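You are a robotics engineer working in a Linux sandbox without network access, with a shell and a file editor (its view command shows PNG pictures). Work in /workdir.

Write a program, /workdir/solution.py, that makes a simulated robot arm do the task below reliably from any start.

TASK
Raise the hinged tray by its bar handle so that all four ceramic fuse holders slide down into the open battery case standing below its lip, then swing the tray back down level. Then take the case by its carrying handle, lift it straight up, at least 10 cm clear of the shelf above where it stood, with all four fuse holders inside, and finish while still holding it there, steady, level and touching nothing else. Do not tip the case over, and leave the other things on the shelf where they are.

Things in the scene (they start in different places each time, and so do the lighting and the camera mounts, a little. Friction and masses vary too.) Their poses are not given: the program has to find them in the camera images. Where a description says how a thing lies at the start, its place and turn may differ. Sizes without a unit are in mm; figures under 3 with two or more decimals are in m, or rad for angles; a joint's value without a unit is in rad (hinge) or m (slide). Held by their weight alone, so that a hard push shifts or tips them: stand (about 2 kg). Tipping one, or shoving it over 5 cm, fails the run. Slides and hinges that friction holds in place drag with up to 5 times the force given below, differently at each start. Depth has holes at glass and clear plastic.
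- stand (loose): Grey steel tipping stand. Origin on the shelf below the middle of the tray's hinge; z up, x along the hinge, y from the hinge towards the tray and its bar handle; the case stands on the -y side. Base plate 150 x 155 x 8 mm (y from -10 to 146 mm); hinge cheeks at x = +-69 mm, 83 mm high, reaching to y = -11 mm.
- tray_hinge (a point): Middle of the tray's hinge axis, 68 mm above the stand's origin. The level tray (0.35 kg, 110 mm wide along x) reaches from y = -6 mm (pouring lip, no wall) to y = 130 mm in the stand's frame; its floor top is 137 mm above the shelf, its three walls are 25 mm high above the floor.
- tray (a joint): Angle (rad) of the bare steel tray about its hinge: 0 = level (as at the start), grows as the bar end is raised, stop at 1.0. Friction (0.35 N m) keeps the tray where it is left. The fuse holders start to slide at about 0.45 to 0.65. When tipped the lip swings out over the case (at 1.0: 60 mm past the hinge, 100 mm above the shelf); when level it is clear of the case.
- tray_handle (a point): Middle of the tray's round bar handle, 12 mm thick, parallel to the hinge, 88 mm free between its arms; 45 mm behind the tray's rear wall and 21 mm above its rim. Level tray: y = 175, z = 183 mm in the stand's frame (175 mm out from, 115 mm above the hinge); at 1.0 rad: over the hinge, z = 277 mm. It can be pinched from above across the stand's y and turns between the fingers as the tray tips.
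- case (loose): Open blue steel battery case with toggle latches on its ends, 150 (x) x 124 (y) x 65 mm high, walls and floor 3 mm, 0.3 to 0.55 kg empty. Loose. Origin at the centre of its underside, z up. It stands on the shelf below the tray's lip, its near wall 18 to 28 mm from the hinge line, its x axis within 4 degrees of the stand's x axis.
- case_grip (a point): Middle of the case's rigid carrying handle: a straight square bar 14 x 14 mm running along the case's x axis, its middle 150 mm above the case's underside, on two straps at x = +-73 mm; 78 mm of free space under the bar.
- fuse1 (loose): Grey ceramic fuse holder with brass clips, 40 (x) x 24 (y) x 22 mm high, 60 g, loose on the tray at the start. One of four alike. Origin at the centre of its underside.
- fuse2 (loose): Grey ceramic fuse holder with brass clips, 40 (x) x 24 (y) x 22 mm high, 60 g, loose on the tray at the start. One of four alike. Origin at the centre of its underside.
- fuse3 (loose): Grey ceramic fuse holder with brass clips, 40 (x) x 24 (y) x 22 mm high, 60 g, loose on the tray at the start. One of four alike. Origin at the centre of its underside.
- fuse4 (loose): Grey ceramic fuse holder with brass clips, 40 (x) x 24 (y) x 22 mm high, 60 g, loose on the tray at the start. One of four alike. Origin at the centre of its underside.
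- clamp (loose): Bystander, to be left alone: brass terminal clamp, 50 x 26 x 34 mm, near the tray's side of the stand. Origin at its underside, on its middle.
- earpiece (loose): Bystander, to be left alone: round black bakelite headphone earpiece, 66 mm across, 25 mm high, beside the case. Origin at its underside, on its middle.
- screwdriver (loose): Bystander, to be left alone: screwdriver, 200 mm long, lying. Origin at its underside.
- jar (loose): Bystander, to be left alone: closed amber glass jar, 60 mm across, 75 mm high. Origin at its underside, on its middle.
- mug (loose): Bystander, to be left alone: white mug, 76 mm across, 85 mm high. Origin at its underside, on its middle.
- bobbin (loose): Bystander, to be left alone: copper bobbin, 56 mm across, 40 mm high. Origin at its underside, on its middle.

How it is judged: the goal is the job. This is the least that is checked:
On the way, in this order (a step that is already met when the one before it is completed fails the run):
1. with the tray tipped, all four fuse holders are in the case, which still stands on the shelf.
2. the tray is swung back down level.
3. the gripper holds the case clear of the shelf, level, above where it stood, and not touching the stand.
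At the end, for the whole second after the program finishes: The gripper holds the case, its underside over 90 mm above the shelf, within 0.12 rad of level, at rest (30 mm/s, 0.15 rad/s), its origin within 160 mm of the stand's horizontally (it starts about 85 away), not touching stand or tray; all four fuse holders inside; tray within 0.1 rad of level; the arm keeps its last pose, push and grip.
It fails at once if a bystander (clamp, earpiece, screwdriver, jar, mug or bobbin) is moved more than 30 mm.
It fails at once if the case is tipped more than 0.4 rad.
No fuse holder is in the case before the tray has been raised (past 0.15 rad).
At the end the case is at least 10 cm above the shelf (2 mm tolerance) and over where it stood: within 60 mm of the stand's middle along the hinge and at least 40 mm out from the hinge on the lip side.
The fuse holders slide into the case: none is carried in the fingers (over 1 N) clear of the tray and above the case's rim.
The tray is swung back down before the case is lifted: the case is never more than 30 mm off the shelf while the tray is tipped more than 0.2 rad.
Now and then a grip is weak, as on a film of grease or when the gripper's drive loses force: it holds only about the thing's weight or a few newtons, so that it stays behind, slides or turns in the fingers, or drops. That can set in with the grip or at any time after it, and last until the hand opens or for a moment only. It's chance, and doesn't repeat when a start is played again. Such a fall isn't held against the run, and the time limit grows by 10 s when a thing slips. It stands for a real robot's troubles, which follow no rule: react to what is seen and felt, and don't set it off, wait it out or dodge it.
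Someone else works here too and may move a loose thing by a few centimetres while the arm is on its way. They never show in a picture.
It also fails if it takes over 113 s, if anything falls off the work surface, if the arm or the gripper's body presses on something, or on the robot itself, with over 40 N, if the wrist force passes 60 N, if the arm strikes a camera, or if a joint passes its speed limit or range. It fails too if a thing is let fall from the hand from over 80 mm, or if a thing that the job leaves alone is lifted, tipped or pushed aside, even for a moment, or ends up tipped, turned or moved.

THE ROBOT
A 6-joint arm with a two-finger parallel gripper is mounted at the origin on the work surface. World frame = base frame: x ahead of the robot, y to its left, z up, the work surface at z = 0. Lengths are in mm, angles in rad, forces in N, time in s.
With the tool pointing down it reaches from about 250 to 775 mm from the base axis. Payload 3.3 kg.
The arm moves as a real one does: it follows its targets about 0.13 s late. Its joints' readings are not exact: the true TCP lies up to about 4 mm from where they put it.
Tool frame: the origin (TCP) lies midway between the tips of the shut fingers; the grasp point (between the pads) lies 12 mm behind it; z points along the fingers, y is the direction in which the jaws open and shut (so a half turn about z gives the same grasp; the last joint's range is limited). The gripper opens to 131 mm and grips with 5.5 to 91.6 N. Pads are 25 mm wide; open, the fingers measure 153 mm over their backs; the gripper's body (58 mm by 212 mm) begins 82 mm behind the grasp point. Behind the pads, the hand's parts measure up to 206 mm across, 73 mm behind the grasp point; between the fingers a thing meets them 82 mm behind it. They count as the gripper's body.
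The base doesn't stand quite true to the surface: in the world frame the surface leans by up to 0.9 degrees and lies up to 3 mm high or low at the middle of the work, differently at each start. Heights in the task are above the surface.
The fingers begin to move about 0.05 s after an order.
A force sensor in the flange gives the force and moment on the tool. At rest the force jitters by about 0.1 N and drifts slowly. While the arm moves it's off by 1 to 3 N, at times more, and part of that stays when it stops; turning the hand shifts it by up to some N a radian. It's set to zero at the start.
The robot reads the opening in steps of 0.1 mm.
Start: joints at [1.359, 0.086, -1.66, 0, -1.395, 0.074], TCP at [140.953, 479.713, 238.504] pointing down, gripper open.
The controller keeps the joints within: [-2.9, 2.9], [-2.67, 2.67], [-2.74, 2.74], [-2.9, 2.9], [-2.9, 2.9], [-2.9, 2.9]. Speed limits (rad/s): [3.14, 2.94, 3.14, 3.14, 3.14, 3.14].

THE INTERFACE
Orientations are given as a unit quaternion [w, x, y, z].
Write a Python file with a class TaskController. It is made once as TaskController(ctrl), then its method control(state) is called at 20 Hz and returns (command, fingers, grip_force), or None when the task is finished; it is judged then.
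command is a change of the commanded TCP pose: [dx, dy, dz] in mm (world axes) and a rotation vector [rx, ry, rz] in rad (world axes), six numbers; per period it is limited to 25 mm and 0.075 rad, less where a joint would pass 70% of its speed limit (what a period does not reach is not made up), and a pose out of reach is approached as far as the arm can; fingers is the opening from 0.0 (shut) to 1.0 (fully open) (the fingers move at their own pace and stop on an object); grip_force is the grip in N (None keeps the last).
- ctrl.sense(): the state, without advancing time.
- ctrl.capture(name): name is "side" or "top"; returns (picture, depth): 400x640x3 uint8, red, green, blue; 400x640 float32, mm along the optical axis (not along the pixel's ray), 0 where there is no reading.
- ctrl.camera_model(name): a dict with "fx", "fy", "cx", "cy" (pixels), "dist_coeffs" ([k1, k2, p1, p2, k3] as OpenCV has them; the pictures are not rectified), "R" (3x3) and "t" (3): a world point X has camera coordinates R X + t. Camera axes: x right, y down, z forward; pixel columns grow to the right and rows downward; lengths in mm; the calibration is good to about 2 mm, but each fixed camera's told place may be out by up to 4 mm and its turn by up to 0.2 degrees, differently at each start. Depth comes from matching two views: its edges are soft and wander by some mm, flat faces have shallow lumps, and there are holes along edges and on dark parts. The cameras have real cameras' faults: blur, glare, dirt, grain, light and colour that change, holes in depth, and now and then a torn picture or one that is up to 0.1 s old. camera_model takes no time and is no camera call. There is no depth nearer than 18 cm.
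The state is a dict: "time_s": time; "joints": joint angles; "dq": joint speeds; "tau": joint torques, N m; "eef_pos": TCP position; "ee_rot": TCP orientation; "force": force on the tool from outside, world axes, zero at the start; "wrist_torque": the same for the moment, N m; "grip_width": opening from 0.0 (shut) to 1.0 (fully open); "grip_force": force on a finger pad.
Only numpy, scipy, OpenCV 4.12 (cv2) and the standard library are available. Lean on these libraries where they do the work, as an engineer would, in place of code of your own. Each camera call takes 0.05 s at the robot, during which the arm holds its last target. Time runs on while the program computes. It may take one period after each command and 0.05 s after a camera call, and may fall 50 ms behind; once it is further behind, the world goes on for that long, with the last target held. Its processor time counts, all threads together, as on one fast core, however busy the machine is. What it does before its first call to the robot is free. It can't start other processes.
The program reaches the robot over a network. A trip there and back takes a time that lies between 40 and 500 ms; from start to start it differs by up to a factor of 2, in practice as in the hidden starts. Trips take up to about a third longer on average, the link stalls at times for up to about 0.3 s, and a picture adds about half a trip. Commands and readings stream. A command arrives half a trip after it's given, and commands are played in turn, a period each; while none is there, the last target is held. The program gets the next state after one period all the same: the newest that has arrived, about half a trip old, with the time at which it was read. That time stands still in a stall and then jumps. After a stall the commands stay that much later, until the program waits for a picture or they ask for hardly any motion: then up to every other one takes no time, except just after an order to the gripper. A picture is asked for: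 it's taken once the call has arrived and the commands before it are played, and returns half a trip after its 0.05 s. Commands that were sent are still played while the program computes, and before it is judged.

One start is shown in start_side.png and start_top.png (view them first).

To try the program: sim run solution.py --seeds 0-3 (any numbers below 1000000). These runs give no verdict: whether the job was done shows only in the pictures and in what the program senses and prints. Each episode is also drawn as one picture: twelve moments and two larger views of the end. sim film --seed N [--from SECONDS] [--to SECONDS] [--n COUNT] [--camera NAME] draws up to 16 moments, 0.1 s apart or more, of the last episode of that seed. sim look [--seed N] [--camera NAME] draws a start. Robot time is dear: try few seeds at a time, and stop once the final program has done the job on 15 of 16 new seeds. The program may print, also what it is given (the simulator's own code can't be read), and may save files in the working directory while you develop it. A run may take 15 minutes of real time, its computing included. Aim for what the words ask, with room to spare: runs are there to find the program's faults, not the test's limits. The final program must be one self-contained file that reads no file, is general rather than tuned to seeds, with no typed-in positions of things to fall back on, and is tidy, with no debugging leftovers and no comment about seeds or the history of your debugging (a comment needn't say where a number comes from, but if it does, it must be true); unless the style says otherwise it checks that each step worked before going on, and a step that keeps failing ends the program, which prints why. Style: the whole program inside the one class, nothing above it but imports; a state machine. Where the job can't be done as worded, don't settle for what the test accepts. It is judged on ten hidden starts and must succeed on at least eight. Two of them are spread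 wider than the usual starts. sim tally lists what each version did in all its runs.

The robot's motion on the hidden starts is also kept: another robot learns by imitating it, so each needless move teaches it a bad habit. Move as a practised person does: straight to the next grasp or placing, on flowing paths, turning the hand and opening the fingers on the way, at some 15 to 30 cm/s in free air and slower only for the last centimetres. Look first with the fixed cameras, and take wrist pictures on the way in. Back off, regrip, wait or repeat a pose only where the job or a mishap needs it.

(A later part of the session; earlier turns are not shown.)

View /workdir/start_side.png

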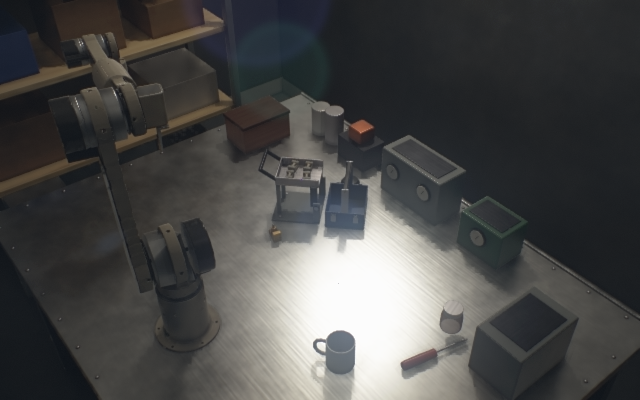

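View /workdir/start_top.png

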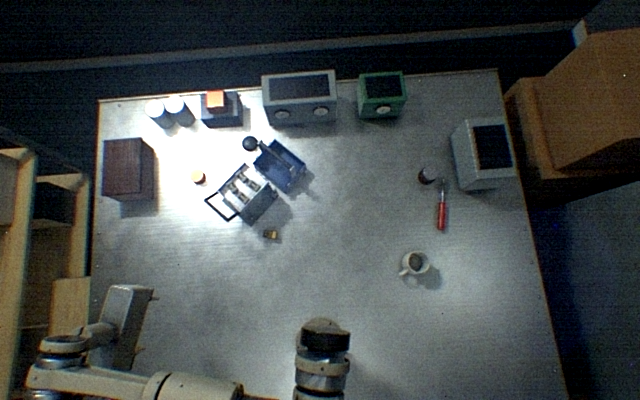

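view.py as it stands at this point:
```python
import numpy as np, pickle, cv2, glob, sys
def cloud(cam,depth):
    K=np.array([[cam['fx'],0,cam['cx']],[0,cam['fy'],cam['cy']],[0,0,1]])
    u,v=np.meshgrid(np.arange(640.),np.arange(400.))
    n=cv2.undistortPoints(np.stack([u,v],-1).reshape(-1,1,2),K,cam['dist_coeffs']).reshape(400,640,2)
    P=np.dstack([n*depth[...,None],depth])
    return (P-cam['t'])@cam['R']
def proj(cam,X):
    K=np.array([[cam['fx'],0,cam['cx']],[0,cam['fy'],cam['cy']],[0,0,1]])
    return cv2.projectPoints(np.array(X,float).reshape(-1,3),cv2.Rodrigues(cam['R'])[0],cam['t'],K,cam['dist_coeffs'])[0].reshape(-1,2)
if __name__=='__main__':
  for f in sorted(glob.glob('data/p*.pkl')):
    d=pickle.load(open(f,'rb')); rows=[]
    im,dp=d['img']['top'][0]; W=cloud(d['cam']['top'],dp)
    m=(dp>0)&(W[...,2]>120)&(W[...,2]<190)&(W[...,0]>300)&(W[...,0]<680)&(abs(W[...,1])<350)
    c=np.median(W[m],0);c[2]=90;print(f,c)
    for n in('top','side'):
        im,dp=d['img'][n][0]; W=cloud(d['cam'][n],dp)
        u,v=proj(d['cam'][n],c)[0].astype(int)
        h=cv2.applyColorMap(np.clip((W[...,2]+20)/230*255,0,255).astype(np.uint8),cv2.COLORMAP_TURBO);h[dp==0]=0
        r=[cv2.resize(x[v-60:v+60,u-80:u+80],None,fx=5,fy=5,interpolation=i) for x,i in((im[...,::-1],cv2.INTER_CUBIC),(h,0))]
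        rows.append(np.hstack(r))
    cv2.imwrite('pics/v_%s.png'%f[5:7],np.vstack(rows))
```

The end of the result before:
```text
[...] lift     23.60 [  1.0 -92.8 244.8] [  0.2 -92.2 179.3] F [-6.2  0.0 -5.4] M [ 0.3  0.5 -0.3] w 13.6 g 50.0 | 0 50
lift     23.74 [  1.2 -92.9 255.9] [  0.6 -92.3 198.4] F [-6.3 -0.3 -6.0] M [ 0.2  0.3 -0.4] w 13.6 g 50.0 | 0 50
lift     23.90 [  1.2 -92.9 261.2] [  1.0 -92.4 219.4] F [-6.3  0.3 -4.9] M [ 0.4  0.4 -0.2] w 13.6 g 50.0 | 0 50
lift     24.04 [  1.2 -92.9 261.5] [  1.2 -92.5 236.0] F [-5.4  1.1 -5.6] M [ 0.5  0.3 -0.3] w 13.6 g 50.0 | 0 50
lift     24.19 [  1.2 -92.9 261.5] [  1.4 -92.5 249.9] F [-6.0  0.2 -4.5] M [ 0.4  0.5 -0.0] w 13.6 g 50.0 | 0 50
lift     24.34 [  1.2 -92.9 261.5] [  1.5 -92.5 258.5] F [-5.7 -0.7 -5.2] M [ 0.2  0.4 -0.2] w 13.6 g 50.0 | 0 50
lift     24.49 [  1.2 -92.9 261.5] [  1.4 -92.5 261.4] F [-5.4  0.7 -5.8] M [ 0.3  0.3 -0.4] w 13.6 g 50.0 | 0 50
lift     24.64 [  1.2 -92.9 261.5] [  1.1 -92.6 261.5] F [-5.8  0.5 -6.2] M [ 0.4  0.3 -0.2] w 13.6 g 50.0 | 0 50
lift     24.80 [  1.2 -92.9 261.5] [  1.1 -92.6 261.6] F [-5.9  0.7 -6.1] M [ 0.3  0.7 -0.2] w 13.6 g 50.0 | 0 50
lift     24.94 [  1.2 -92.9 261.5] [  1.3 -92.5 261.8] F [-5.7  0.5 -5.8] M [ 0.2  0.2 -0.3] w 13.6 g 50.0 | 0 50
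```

```bash
cd /workdir; cat > caps.py <<'E'
import pickle,sys,numpy as np,cv2
from view import *
rows=[]
for f in sys.argv[3:]:
    d=pickle.load(open(f,'rb'));r=[]
    p=d['poses']['stand']
    for n,ph,st,(im,dp) in d['caps']:
        if n not in sys.argv[1].split(','): continue
        u,v=proj(d['cam'][n],[p[0],p[1],130])[0].astype(int)
        im=np.pad(im,((99,99),(99,99),(0,0)));u+=99;v+=99
        t=cv2.resize((255*(im[v-70:v+70,u-60:u+60,::-1]/255.)**.7).astype(np.uint8),None,fx=3.2,fy=3.2,interpolation=cv2.INTER_CUBIC)
        cv2.putText(t,'%s %s %.1f'%(f[5:-4],ph,st['time_s']),(3,15),0,.5,(0,255,255))
        if sys.argv[2]=='d':
            W=cloud(d['cam'][n],dp);h=cv2.applyColorMap(np.clip((W[...,2]+20)/300*255,0,255).astype(np.uint8),cv2.COLORMAP_TURBO);h[dp==0]=0
            h=np.pad(h,((99,99),(99,99),(0,0)))
            t=np.vstack([t,cv2.resize(h[v-70:v+70,u-60:u+60],None,fx=3.2,fy=3.2,interpolation=0)])
        r.append(t)
    rows.append(np.hstack(r))
w=max(r.shape[1] for r in rows)
cv2.imwrite('pics/c.png',np.vstack([np.pad(r,((0,0),(0,w-r.shape[1]),(0,0))) for r in rows]))
E
python3 caps.py side d logs/40504.pkl logs/12331.pkl; cp pics/c.png pics/c1.png; python3 caps.py top n logs/40504.pkl logs/12331.pkl; sim film --seed 1 --from 8.5 --to 15.5 --n 16 --camera side
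```

View /workdir/pics/c1.png

View /workdir/pics/c.png

```text
picture: /workdir/pics/part_0_1.png
```

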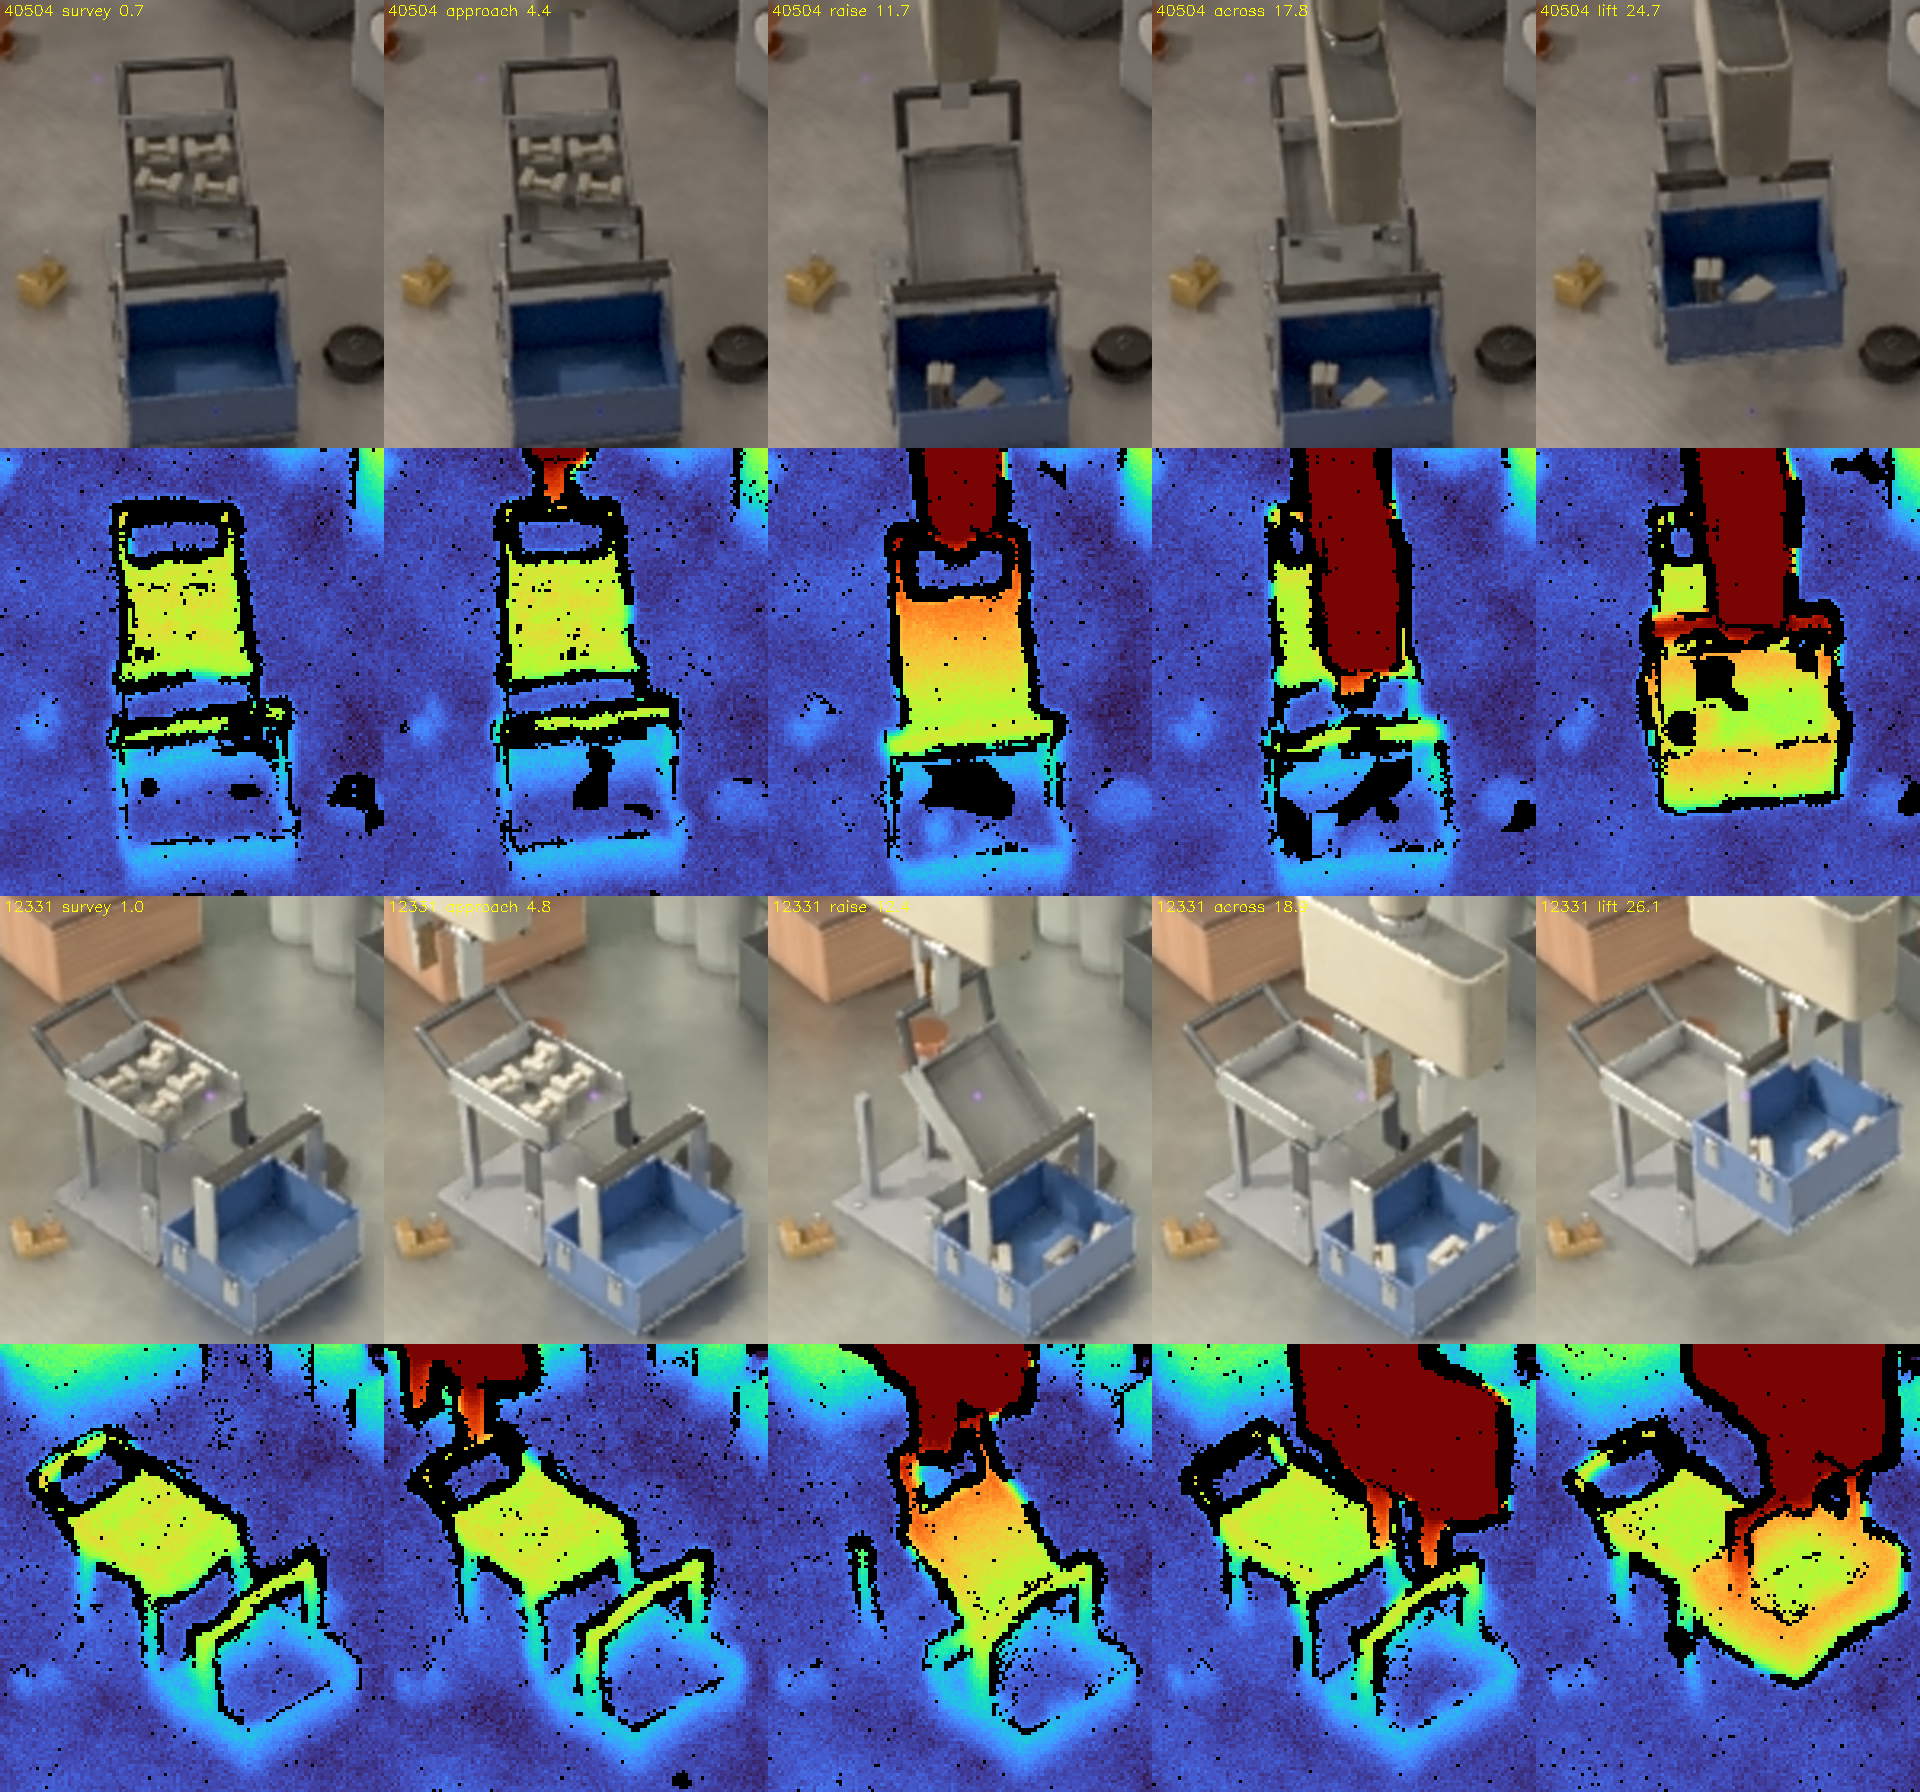

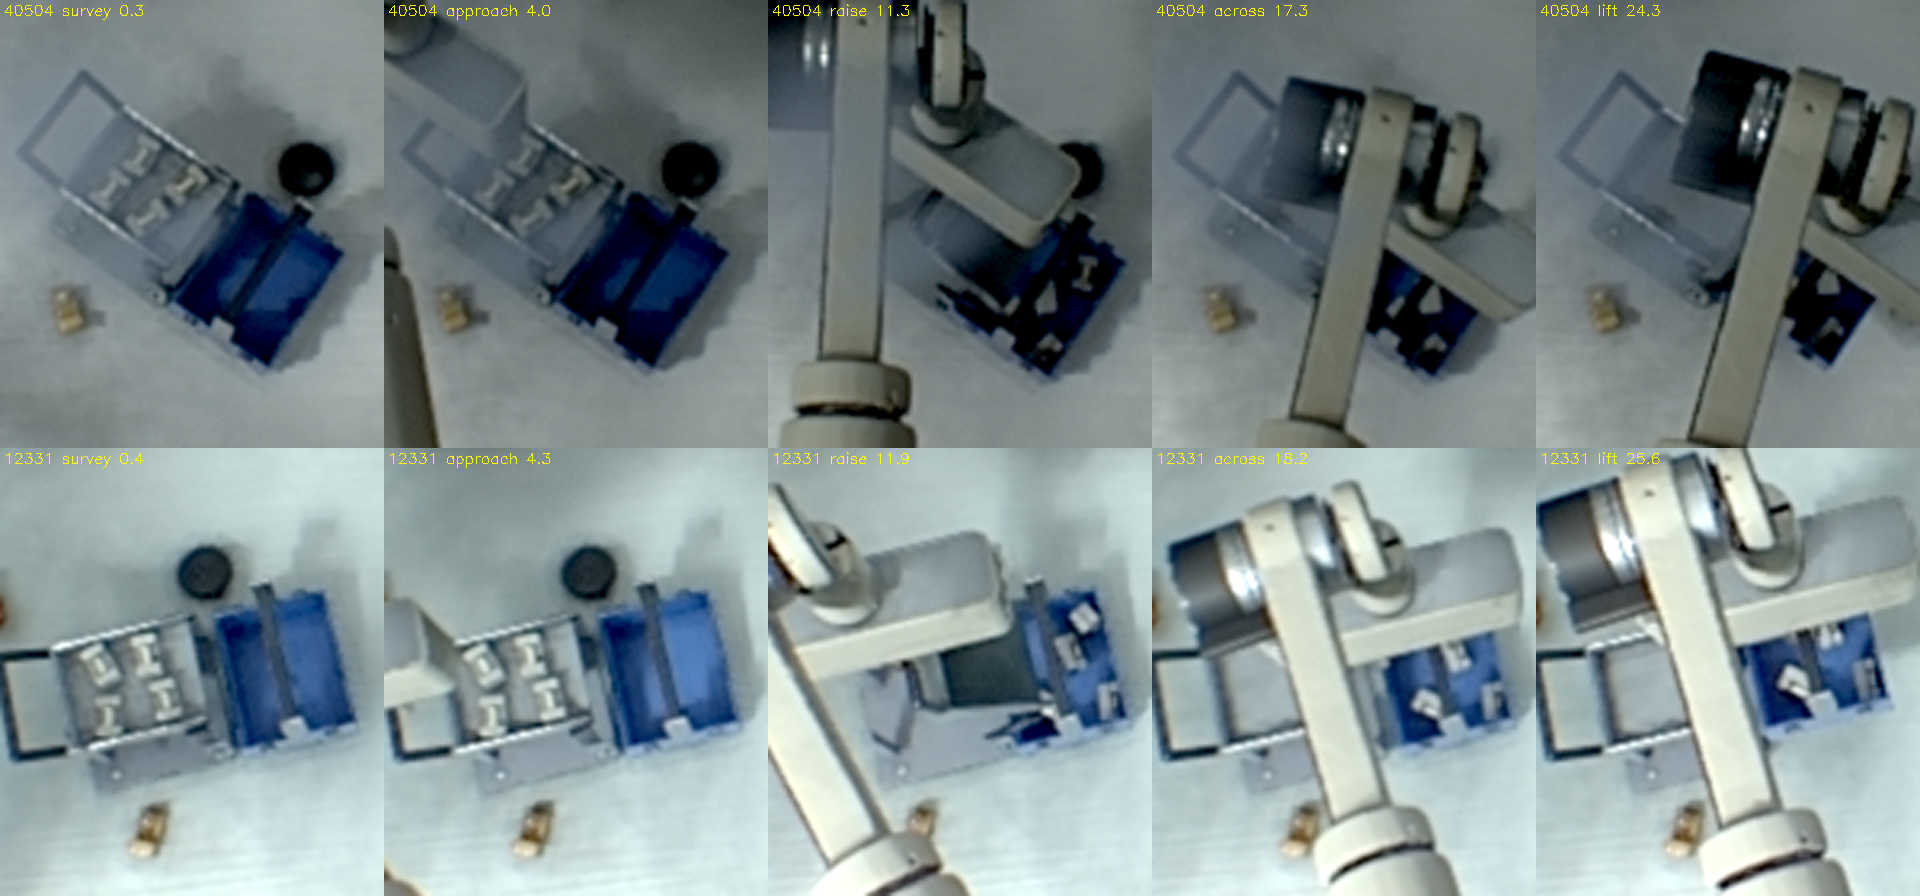

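View /workdir/pics/part_0_1.png

```bash
cd /workdir; cat > t2.py <<'E'
import pickle,numpy as np,cv2
from view import proj
rows=[]
for f in('40504','12331'):
    d=pickle.load(open('logs/%s.pkl'%f,'rb'));p=d['poses']['stand']
    S=[c for c in d['caps'] if c[0]=='side'];u,v=proj(d['cam']['side'],[p[0],p[1],110])[0].astype(int)
    g=[cv2.resize(cv2.cvtColor(c[3][0],cv2.COLOR_RGB2GRAY)[v-65:v+60,u-60:u+50],None,fx=6,fy=6,interpolation=cv2.INTER_CUBIC) for c in S]
    g=[cv2.normalize(x,None,0,255,cv2.NORM_MINMAX) for x in g]
    rows.append(np.hstack([np.dstack([g[1],g[1],g[2]]),np.dstack([g[1],g[1],g[3]])]))
cv2.imwrite('pics/c.png',np.vstack(rows))
E
python3 t2.py
```

View /workdir/pics/c.png

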